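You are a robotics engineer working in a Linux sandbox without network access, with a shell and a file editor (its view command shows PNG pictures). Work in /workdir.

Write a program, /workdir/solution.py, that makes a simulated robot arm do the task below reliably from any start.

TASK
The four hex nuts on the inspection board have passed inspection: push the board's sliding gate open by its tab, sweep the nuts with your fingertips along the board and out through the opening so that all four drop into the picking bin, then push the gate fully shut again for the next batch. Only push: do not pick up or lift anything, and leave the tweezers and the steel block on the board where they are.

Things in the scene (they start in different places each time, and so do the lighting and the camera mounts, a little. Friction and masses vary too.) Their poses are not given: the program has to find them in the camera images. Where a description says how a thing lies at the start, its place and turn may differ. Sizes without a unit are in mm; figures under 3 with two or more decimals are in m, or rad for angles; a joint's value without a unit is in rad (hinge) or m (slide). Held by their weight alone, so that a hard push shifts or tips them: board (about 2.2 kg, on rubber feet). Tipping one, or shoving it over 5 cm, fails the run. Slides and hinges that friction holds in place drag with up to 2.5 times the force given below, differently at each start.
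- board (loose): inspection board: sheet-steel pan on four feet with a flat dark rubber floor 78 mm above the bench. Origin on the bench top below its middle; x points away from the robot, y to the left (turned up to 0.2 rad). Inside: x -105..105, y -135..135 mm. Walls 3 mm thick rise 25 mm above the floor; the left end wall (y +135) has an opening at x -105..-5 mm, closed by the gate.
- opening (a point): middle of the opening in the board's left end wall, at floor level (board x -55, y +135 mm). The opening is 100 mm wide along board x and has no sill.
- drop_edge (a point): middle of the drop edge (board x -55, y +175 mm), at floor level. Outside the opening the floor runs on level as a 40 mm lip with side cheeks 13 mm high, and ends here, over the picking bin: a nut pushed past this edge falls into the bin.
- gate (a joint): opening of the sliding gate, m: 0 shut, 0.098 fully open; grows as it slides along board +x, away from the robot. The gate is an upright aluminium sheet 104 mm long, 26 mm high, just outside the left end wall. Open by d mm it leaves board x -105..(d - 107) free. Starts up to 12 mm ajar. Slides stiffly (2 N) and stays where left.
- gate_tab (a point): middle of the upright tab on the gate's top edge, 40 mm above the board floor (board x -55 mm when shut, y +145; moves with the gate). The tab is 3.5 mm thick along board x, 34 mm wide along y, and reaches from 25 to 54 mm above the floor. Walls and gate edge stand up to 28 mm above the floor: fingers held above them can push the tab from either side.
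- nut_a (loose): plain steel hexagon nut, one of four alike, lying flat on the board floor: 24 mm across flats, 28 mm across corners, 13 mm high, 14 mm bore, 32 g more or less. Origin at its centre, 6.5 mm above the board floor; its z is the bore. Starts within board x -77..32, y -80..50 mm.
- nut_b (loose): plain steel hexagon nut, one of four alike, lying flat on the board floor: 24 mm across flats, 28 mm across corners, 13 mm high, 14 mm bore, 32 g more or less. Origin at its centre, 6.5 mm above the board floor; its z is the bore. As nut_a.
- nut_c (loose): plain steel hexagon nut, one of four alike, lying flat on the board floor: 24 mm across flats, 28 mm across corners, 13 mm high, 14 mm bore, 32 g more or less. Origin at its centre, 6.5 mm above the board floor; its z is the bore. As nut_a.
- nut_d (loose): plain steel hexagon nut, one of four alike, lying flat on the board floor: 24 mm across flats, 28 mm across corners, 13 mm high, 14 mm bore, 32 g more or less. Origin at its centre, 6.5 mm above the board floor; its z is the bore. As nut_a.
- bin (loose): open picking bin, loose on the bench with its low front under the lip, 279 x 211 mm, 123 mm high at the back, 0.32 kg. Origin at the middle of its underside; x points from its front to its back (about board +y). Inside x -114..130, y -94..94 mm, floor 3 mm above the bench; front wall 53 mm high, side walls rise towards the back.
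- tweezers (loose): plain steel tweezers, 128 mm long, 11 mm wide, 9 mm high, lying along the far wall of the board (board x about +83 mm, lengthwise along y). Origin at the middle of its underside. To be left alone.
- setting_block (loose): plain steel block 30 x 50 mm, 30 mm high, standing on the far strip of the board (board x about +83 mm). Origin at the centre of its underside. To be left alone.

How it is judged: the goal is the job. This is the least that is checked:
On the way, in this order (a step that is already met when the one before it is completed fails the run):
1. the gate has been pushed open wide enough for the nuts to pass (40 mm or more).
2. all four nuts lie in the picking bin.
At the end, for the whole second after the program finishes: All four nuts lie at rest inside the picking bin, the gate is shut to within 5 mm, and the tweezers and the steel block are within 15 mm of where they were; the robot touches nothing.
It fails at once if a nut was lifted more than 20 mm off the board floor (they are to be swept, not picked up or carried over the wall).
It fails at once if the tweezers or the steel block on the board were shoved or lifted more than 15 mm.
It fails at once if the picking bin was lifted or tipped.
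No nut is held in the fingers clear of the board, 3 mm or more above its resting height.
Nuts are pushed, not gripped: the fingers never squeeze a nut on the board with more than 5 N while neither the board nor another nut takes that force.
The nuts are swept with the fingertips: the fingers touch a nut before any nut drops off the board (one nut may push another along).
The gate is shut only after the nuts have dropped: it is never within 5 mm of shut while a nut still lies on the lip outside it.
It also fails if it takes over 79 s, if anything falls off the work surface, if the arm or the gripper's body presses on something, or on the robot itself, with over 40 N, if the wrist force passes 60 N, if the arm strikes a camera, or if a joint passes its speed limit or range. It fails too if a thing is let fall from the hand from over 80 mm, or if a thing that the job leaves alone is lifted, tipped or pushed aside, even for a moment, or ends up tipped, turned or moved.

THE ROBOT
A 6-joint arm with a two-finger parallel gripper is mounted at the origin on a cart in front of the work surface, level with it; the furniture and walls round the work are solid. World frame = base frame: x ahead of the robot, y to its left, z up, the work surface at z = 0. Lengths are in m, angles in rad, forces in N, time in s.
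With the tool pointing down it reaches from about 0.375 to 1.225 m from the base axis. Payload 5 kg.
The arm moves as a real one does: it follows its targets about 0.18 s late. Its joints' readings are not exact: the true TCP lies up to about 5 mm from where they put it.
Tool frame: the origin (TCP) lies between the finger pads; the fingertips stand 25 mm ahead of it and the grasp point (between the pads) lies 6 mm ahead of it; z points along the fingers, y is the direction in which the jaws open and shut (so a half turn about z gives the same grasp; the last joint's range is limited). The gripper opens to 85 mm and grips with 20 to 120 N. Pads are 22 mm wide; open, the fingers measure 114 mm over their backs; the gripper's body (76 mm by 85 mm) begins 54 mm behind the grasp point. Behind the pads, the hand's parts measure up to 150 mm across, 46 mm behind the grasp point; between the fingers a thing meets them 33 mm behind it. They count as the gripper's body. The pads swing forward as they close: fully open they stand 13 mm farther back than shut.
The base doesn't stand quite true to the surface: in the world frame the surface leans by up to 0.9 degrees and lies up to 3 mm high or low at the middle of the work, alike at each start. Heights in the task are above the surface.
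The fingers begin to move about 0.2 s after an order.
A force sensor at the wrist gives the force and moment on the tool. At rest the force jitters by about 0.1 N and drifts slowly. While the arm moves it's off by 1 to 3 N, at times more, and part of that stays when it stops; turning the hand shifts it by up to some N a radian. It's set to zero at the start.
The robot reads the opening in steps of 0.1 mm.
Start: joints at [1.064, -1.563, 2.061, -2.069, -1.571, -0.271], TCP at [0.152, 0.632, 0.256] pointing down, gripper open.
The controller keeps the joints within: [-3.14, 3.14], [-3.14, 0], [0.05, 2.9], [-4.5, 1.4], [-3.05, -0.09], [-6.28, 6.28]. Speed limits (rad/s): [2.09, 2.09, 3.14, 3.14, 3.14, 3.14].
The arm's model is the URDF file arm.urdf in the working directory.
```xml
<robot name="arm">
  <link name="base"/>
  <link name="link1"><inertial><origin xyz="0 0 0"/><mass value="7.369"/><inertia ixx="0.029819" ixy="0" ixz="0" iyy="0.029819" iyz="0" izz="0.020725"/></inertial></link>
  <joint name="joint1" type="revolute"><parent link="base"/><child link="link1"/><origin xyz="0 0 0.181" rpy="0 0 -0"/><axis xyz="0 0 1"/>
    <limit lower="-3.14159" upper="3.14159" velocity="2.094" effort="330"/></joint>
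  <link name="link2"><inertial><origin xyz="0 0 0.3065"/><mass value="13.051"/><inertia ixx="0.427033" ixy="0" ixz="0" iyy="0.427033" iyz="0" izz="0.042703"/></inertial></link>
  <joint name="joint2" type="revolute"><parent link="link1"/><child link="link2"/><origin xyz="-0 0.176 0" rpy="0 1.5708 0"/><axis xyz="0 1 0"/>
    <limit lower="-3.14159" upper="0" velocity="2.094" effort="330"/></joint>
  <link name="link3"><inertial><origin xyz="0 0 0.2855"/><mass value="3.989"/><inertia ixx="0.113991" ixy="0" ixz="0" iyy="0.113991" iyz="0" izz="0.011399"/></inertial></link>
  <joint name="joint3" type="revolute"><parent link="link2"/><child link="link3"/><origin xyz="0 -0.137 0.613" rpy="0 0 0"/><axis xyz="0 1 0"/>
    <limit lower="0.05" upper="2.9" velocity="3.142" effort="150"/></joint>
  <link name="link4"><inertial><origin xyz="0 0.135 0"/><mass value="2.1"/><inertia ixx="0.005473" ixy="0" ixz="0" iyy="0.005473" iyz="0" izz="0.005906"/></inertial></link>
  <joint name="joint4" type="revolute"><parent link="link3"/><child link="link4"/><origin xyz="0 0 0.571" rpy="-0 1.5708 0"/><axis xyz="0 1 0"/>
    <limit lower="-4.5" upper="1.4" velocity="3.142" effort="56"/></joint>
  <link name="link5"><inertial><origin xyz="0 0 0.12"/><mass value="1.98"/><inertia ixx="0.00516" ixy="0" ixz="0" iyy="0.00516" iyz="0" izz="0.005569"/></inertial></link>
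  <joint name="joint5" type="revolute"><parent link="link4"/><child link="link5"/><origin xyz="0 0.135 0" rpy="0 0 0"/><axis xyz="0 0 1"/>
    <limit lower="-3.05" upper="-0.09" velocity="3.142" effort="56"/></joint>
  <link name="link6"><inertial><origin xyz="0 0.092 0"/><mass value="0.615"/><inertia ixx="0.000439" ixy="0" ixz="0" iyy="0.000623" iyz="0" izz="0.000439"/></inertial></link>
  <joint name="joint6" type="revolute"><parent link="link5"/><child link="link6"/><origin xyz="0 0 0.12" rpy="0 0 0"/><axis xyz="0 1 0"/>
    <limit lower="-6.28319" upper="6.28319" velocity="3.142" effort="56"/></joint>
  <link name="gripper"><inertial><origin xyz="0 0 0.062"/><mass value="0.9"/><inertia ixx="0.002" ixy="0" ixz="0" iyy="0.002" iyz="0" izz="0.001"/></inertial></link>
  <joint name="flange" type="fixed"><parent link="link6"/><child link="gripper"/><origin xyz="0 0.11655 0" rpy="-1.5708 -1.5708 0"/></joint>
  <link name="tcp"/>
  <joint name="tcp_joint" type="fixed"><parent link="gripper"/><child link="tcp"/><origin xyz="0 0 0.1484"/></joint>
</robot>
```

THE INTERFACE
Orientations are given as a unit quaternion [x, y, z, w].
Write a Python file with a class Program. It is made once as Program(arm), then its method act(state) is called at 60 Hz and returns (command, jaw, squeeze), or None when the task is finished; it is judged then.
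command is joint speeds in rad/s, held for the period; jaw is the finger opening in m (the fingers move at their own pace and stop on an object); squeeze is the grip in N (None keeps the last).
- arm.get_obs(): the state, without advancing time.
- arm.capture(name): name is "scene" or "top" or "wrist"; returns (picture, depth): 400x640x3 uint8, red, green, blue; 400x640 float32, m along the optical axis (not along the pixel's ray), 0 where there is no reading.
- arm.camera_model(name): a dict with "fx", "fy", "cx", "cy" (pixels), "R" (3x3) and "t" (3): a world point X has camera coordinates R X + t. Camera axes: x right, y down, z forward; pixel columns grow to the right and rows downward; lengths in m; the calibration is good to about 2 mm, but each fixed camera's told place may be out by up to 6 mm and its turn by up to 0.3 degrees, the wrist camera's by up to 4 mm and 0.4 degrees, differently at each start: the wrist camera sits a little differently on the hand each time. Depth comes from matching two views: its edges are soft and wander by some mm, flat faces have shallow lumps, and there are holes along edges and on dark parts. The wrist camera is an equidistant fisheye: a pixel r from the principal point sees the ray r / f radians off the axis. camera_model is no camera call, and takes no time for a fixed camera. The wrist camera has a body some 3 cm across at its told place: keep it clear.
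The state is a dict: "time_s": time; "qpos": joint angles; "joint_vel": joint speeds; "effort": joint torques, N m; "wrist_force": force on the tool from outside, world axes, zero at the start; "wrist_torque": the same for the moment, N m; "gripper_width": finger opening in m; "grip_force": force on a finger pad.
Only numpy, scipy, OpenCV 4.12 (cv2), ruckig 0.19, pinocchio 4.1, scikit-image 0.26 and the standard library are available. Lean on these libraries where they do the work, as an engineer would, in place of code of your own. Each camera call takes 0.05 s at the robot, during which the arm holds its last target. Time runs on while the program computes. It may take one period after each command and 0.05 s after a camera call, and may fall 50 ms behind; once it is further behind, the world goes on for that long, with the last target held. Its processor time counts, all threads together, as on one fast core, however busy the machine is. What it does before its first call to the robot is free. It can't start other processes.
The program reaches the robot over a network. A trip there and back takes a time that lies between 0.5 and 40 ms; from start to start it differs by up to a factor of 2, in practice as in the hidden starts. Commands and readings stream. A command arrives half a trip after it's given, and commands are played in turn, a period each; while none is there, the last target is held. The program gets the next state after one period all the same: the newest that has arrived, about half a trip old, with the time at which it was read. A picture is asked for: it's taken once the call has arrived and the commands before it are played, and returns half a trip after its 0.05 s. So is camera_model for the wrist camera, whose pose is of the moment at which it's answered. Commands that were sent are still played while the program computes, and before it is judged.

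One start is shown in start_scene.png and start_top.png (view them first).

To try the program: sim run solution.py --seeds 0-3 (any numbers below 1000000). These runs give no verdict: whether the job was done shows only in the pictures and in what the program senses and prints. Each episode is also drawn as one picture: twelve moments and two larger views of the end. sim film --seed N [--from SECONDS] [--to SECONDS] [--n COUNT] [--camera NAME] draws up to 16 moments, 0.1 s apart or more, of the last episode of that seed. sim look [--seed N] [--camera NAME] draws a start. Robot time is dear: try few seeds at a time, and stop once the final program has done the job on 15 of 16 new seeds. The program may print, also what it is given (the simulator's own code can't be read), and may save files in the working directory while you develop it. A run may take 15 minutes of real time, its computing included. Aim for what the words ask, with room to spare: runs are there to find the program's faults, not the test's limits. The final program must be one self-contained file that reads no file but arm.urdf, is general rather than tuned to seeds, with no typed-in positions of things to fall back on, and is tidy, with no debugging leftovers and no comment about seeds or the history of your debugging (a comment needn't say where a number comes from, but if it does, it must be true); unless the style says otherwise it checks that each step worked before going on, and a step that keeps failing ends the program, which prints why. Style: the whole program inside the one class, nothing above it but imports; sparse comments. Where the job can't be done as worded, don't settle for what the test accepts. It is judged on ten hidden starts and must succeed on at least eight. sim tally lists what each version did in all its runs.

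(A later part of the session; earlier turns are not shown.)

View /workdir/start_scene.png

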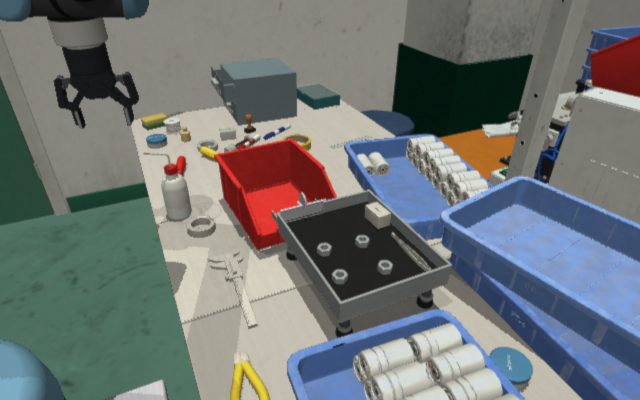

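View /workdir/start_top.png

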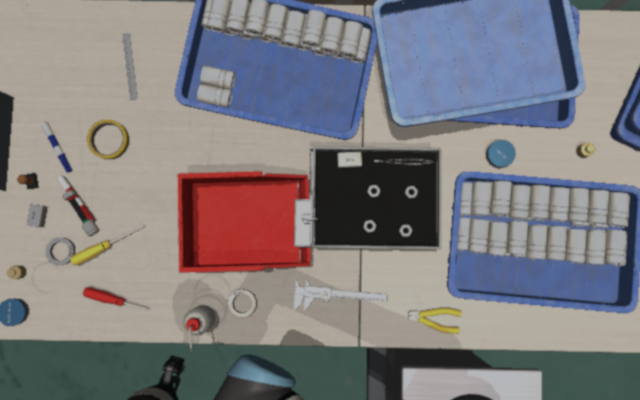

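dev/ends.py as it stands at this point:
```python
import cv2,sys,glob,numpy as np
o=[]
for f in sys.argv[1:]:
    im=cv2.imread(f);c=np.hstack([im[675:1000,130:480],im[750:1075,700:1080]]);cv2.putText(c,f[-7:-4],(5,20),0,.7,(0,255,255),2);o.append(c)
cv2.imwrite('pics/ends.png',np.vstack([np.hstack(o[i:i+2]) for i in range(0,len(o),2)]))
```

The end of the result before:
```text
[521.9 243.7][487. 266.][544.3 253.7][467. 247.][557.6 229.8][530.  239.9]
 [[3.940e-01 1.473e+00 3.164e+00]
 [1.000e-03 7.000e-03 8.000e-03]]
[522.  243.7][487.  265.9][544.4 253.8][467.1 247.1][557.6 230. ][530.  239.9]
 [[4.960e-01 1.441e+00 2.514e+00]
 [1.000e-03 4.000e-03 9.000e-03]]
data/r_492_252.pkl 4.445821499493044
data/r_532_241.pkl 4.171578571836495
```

```bash
cd /workdir; sim run solution.py --seeds 200-207 | grep -v -e drawn -e printed | sed 's/(forces.*limit)//'; python3 dev/ends.py pics/film_*_20[0-7].png
```

View /workdir/pics/ends.png

```text
seed 200: ran (53.68 s, 0.66 s of it while the program computed)
  peaks : {'wrist_N': 9.33, 'joint_speed': 0.39}
    The board is clear and the bin holds about 3.7 nuts.
    Done: the gate is shut (seen at 0.0 mm).
seed 201: ran (54.05 s, 0.62 s of it while the program computed)
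  peaks : {'wrist_N': 9.55, 'joint_speed': 0.38}
    The board is clear and the bin holds about 4.6 nuts.
    Done: the gate is shut (seen at 0.6 mm).
seed 202: ran (53.88 s, 0.59 s of it while the program computed)
  peaks : {'wrist_N': 9.64, 'joint_speed': 0.39}
    The board is clear and the bin holds about 4.0 nuts.
    Done: the gate is shut (seen at 0.5 mm).
seed 203: ran (53.64 s, 0.58 s of it while the program computed)
  peaks : {'wrist_N': 10.81, 'joint_speed': 0.4}
    The board is clear and the bin holds about 3.8 nuts.
    Done: the gate is shut (seen at 0.5 mm).
seed 204: ran (53.68 s, 0.68 s of it while the program computed)
  peaks : {'wrist_N': 10.03, 'joint_speed': 0.4}
    The board is clear and the bin holds about 4.3 nuts.
    Done: the gate is shut (seen at 1.1 mm).
seed 205: ran (54.71 s, 0.67 s of it while the program computed)
  peaks : {'wrist_N': 9.97, 'joint_speed': 0.39}
    The board is clear and the bin holds about 4.2 nuts.
    Done: the gate is shut (seen at 0.2 mm).
seed 206: ran (53.6 s, 0.65 s of it while the program computed)
  peaks : {'wrist_N': 11.21, 'joint_speed': 0.4}
    The board is clear and the bin holds about 4.0 nuts.
    Done: the gate is shut (seen at 1.6 mm).
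seed 207: ran (54.54 s, 0.68 s of it while the program computed)
  peaks : {'wrist_N': 9.97, 'joint_speed': 0.4}
    The board is clear and the bin holds about 4.0 nuts.
    Done: the gate is shut (seen at 0.9 mm).
8 run
```

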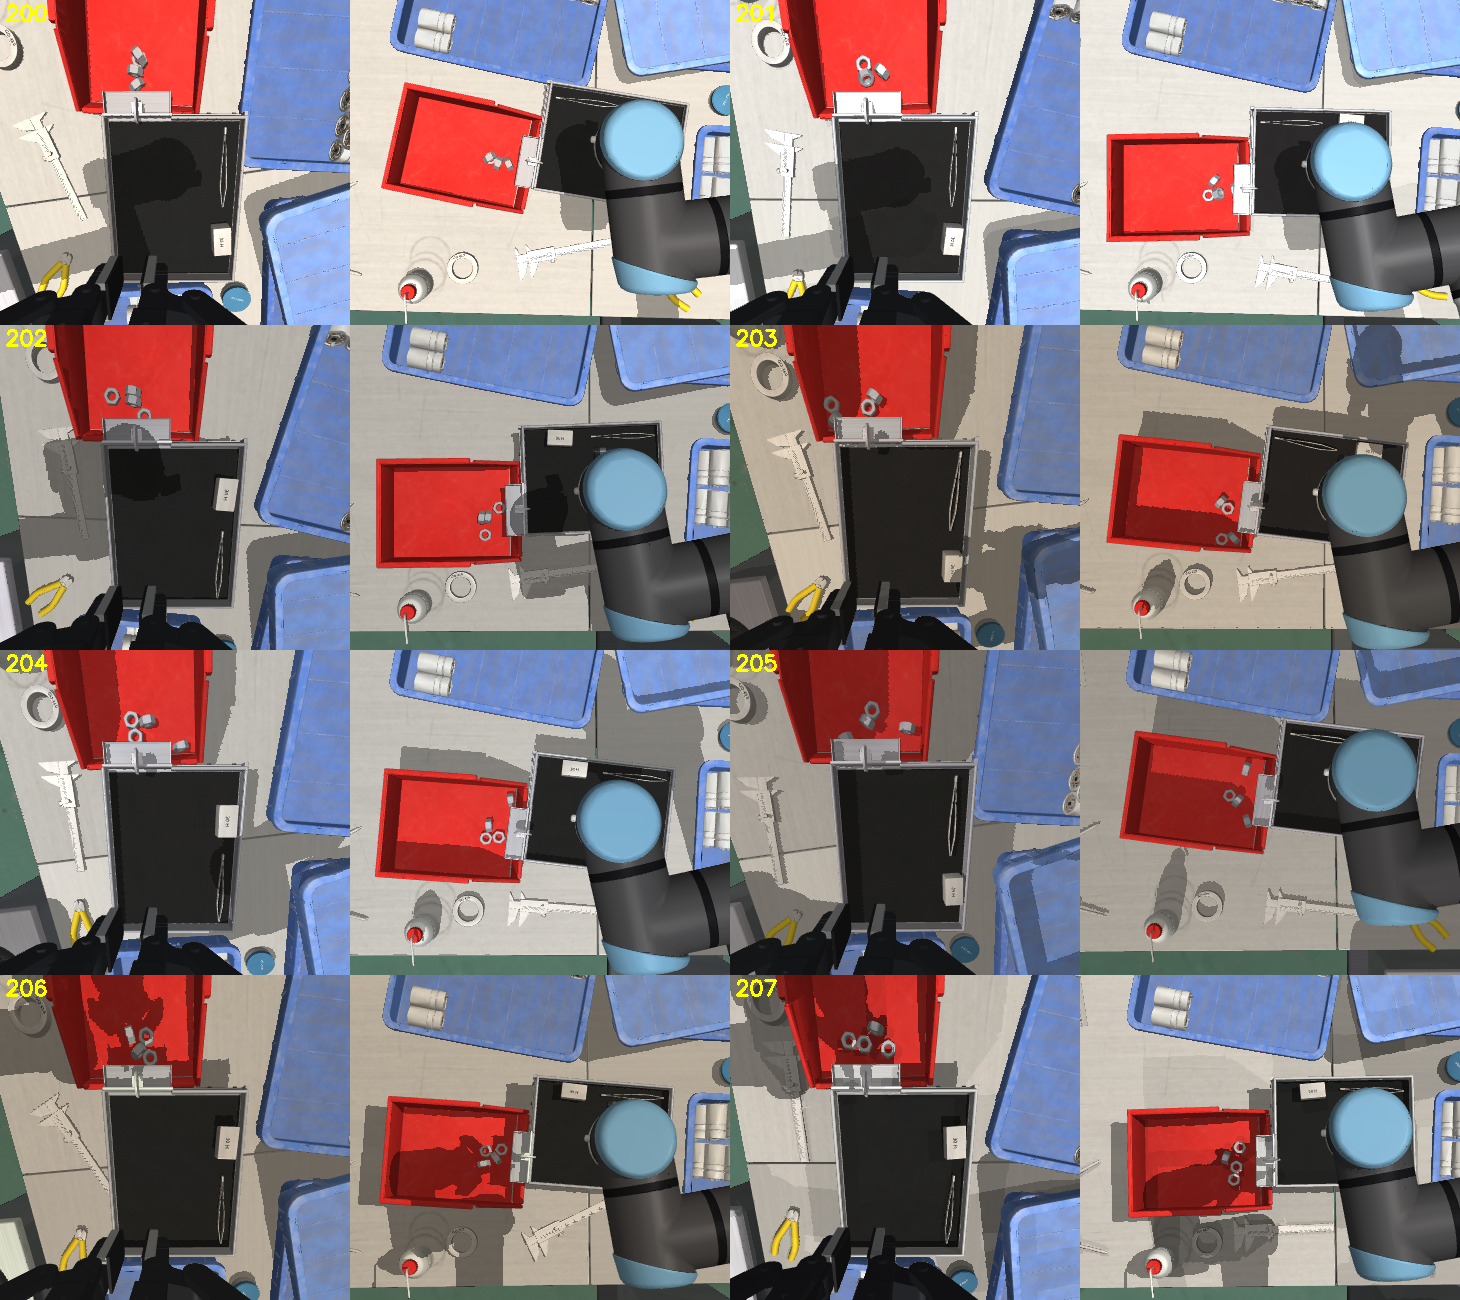

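```bash
cd /workdir; sim run solution.py --seeds 208-215 | grep -v -e drawn -e printed | sed 's/(forces.*limit)//'; python3 dev/ends.py pics/film_*_20[89].png pics/film_*_21[0-5].png
python3 - <<'E'
import subprocess,cv2,numpy as np,re
o=[]
for s in (200,201):
    out=subprocess.run(f'sim film --seed {s} --from 45.3 --to 45.5 --n 1 --camera wrist',shell=True,capture_output=True,text=True).stdout
    im=cv2.imread(re.search(r'/\S+png',out).group());print(im.shape);o.append(im)
cv2.imwrite('pics/z.png',cv2.resize(np.vstack(o),None,fx=1.5,fy=1.5,interpolation=cv2.INTER_CUBIC))
E
sim tally
```

View /workdir/pics/ends.png

View /workdir/pics/z.png

```text
seed 208: ran (55.05 s, 0.68 s of it while the program computed)
  peaks : {'wrist_N': 9.61, 'joint_speed': 0.38}
    The board is clear and the bin holds about 4.2 nuts.
    Done: the gate is shut (seen at 1.0 mm).
seed 209: ran (54.76 s, 0.69 s of it while the program computed)
  peaks : {'wrist_N': 11.22, 'joint_speed': 0.41}
    The board is clear and the bin holds about 4.0 nuts.
    Done: the gate is shut (seen at 0.8 mm).
seed 210: ran (54.28 s, 0.61 s of it while the program computed)
  peaks : {'wrist_N': 11.64, 'joint_speed': 0.39}
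    The board is clear and the bin holds about 3.7 nuts.
    Done: the gate is shut (seen at 0.5 mm).
seed 211: ran (54.11 s, 0.68 s of it while the program computed)
  peaks : {'wrist_N': 12.11, 'joint_speed': 0.4}
    The board is clear and the bin holds about 4.2 nuts.
    Done: the gate is shut (seen at 0.8 mm).
seed 212: ran (54.84 s, 0.68 s of it while the program computed)
  peaks : {'wrist_N': 11.6, 'joint_speed': 0.39}
    The board is clear and the bin holds about 4.0 nuts.
    Done: the gate is shut (seen at 0.2 mm).
seed 213: ran (54.43 s, 0.62 s of it while the program computed)
  peaks : {'wrist_N': 10.88, 'joint_speed': 0.38}
    The board is clear and the bin holds about 4.1 nuts.
    Done: the gate is shut (seen at 0.2 mm).
seed 214: ran (54.28 s, 0.55 s of it while the program computed)
  peaks : {'wrist_N': 9.26, 'joint_speed': 0.38}
    The board is clear and the bin holds about 4.0 nuts.
    Done: the gate is shut (seen at 0.4 mm).
seed 215: ran (53.64 s, 0.61 s of it while the program computed)
  peaks : {'wrist_N': 9.27, 'joint_speed': 0.37}
    The board is clear and the bin holds about 4.6 nuts.
    Done: the gate is shut (seen at 0.6 mm).
8 run
(450, 1200, 3)
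(450, 1200, 3)
version 1, dev/cap.py: 6 runs, on seeds 0-5; peak wrist force 0 N, highest fall 0 mm, largest shift of a thing to be left alone 0 mm
version 2, dev/ex.py: 2 runs, on seeds 0-1; peak wrist force 28 N, highest fall 0 mm, largest shift of a thing to be left alone 0 mm
version 3, dev/dbg.py: 2 runs, on seeds 0-1; peak wrist force 10 N, highest fall 57 mm, largest shift of a thing to be left alone 5 mm
version 4, dev/dbg.py: 2 runs, on seeds 1-2; peak wrist force 10 N, highest fall 57 mm, largest shift of a thing to be left alone 5 mm
version 5, dev/dbg.py: 4 runs, on seeds 1-4; peak wrist force 11 N, highest fall 57 mm, largest shift of a thing to be left alone 0 mm
version 6, dev/dbg.py: 4 runs, on seeds 5-8; peak wrist force 12 N, highest fall 56 mm, largest shift of a thing to be left alone 0 mm
version 7, solution.py: 8 runs, on seeds 100-107; peak wrist force 12 N, highest fall 58 mm, largest shift of a thing to be left alone 0 mm
version 8, dev/dbg.py: 2 runs, on seeds 102,106; peak wrist force 10 N, highest fall 55 mm, largest shift of a thing to be left alone 0 mm
version 9, solution.py as it stands: 16 runs, on seeds 200-215; peak wrist force 12 N, highest fall 59 mm, largest shift of a thing to be left alone 0 mm
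```

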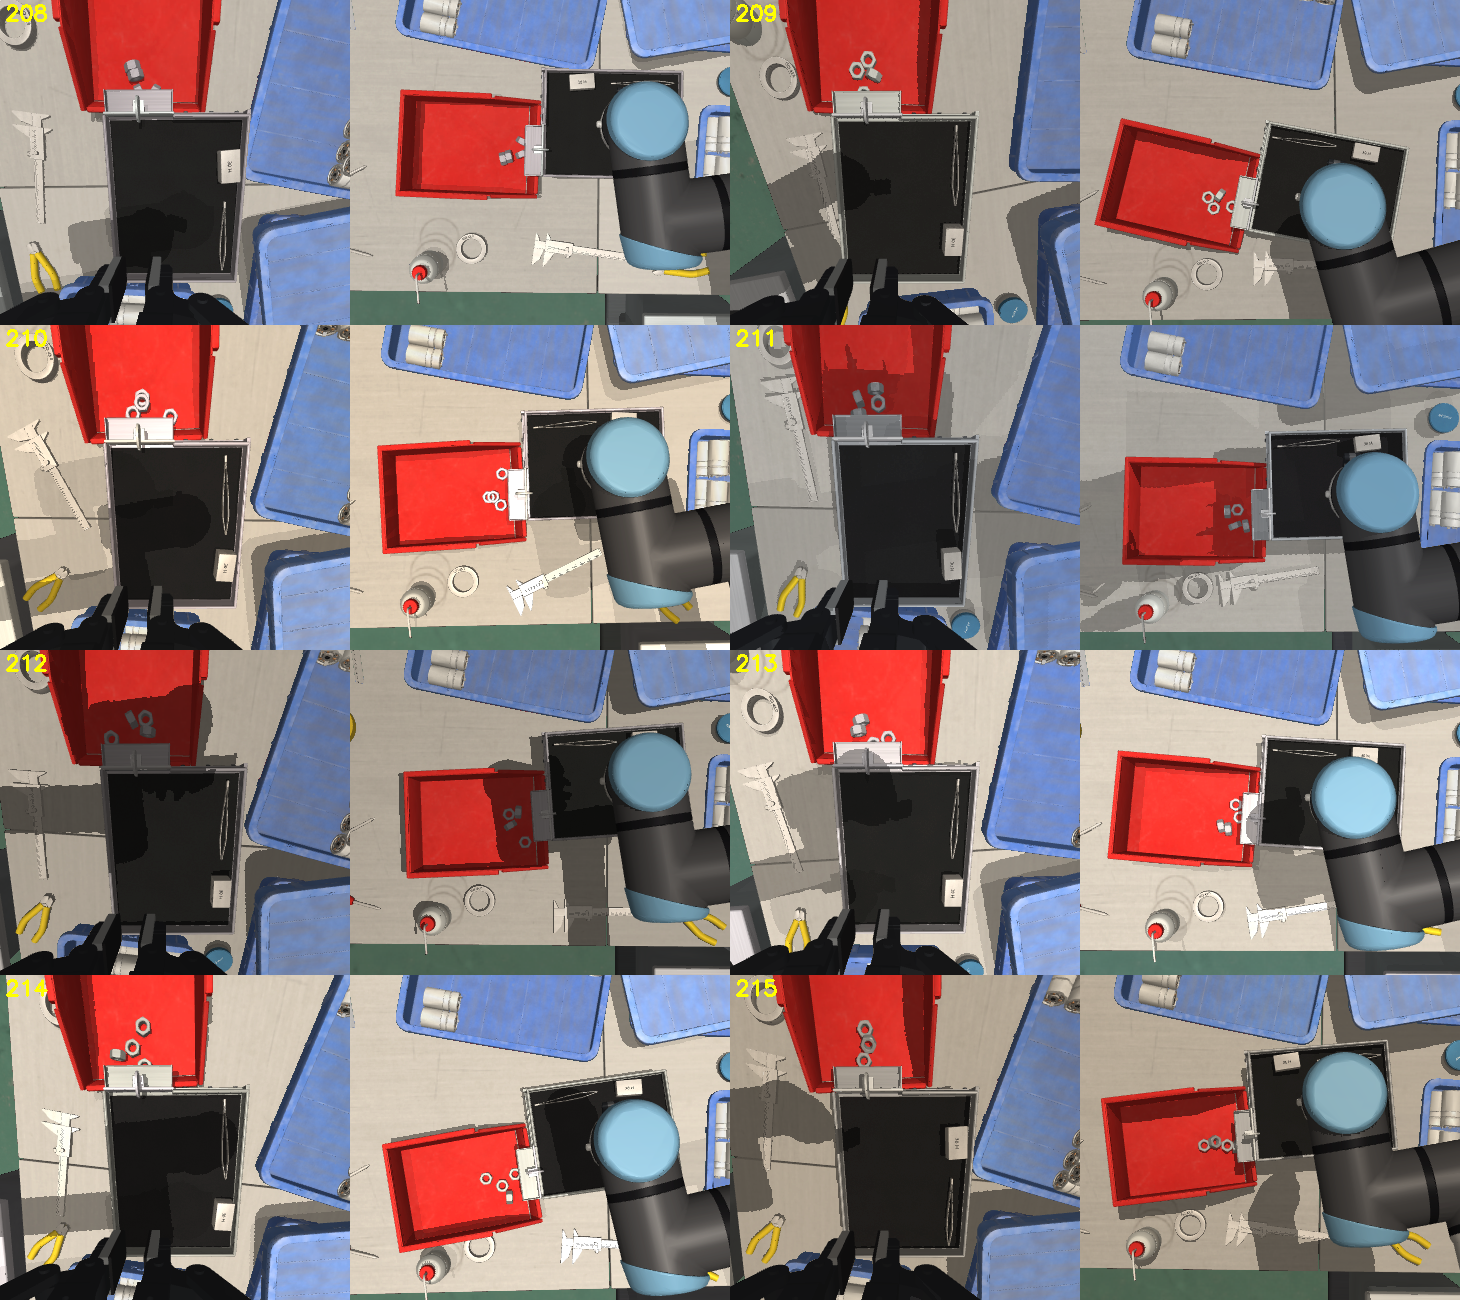

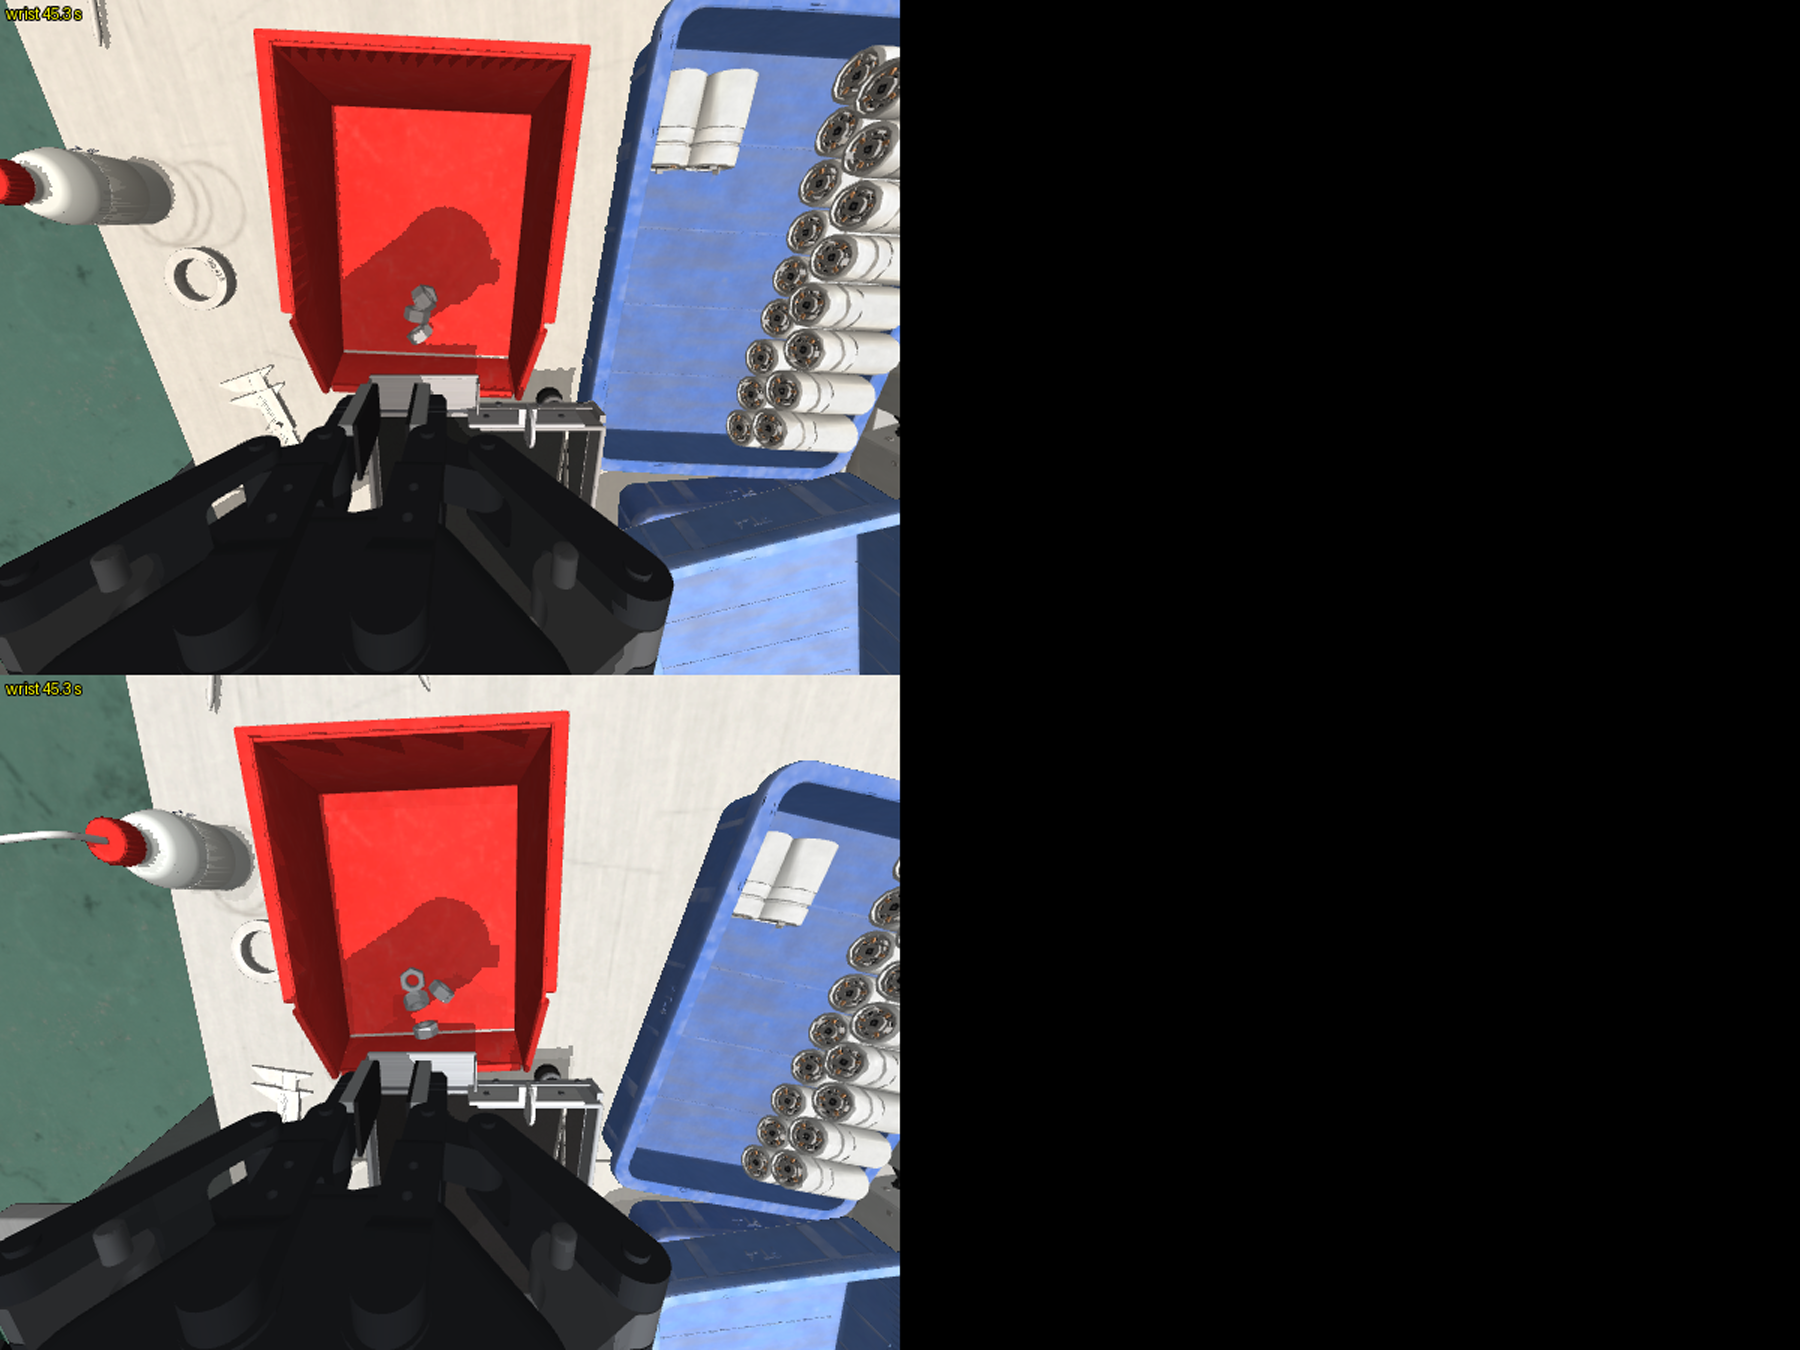

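```bash
cd /workdir; python3 - <<'E'
import subprocess,cv2,numpy as np,re
rows=[]
for s in (200,215):
    o=[]
    for t in (17.0,25.0,33.6,42.0,45.3):
        out=subprocess.run(f'sim film --seed {s} --from {t} --to {t+.1} --n 1 --camera wrist',shell=True,capture_output=True,text=True).stdout
        im=cv2.imread(re.search(r'/\S+png',out).group())[110:290,200:380];o.append(cv2.resize(im,None,fx=2.2,fy=2.2,interpolation=cv2.INTER_CUBIC))
    rows.append(np.hstack(o))
cv2.imwrite('pics/z.png',np.vstack(rows))
E
grep -n "#" solution.py; awk 'length>105' solution.py; wc -l solution.py
```

View /workdir/pics/z.png

```text
23:    TAB_REACH = 0.0148          # from the shut hand's axis to the middle of a tab it pushes
24:    CRADLE_GAP = 0.016          # narrower than a nut, which rides on the edges of both pads
25:    CRADLE_REACH = 0.0205       # from the hand's axis to the centre of a cradled nut
38:    TAB_Z_START, TAB_Z_END = 0.039, 0.034   # sinking while pushing loads the board's feet
71:    # The job
177:    # Sweep planning
205:            # The hand comes down a little behind the nut and runs up to it in a straight line.
219:            # Other nuts may be brushed on the way, but not landed on.
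242:    # Perception
421:    # Motion
479 solution.py
```

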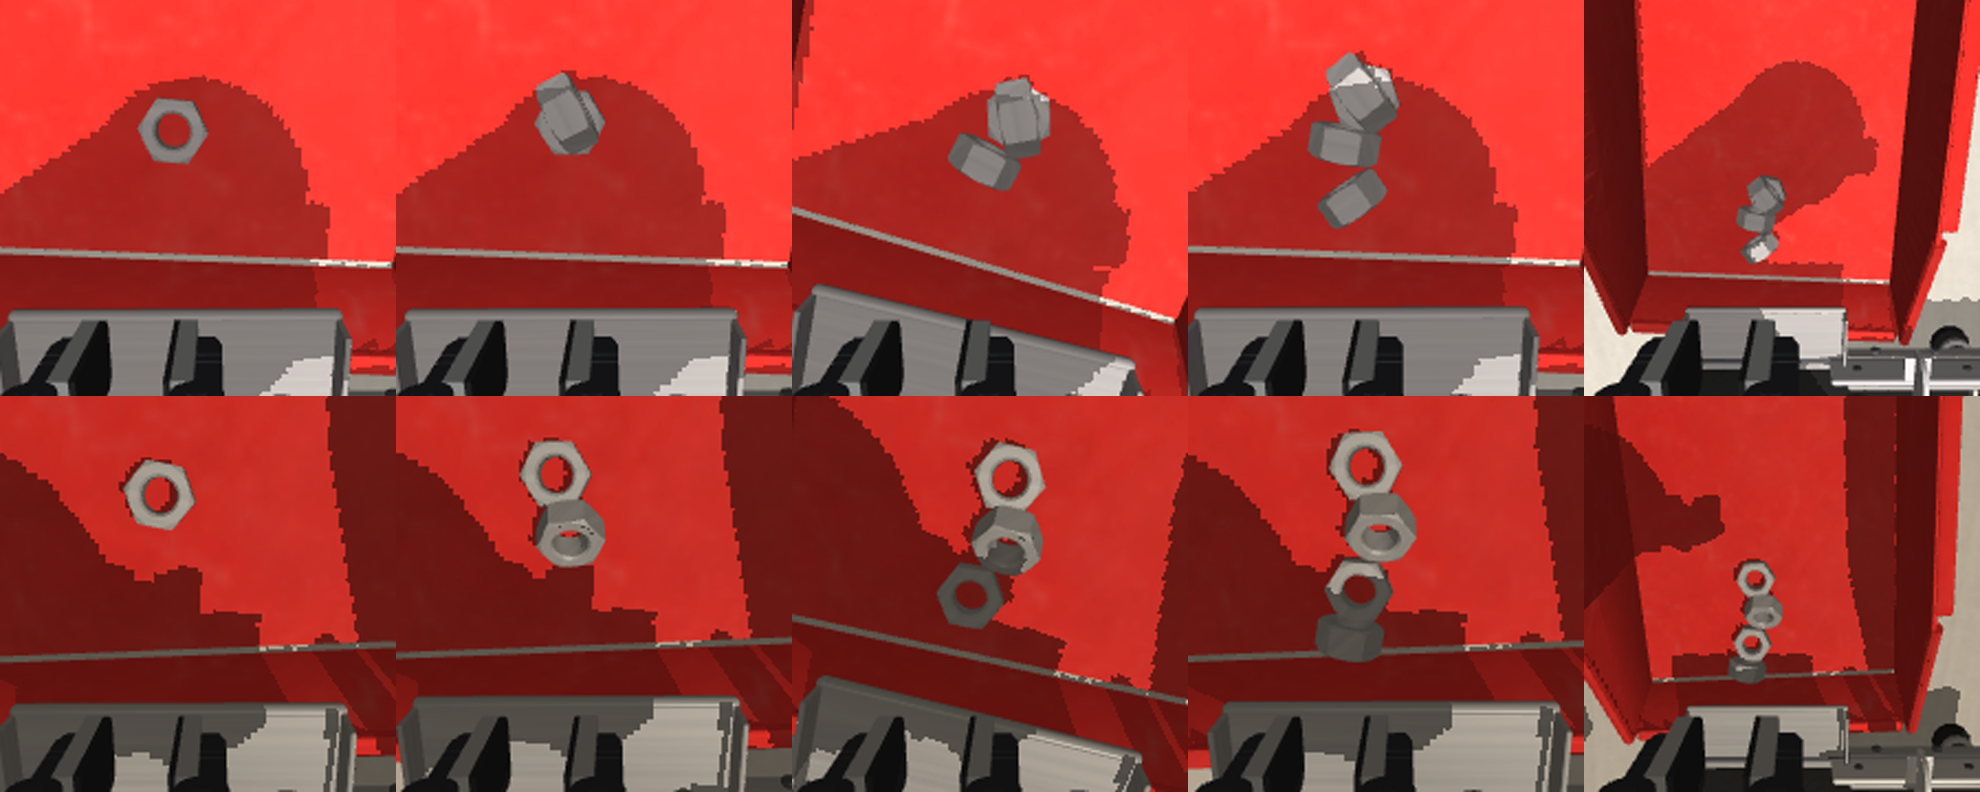

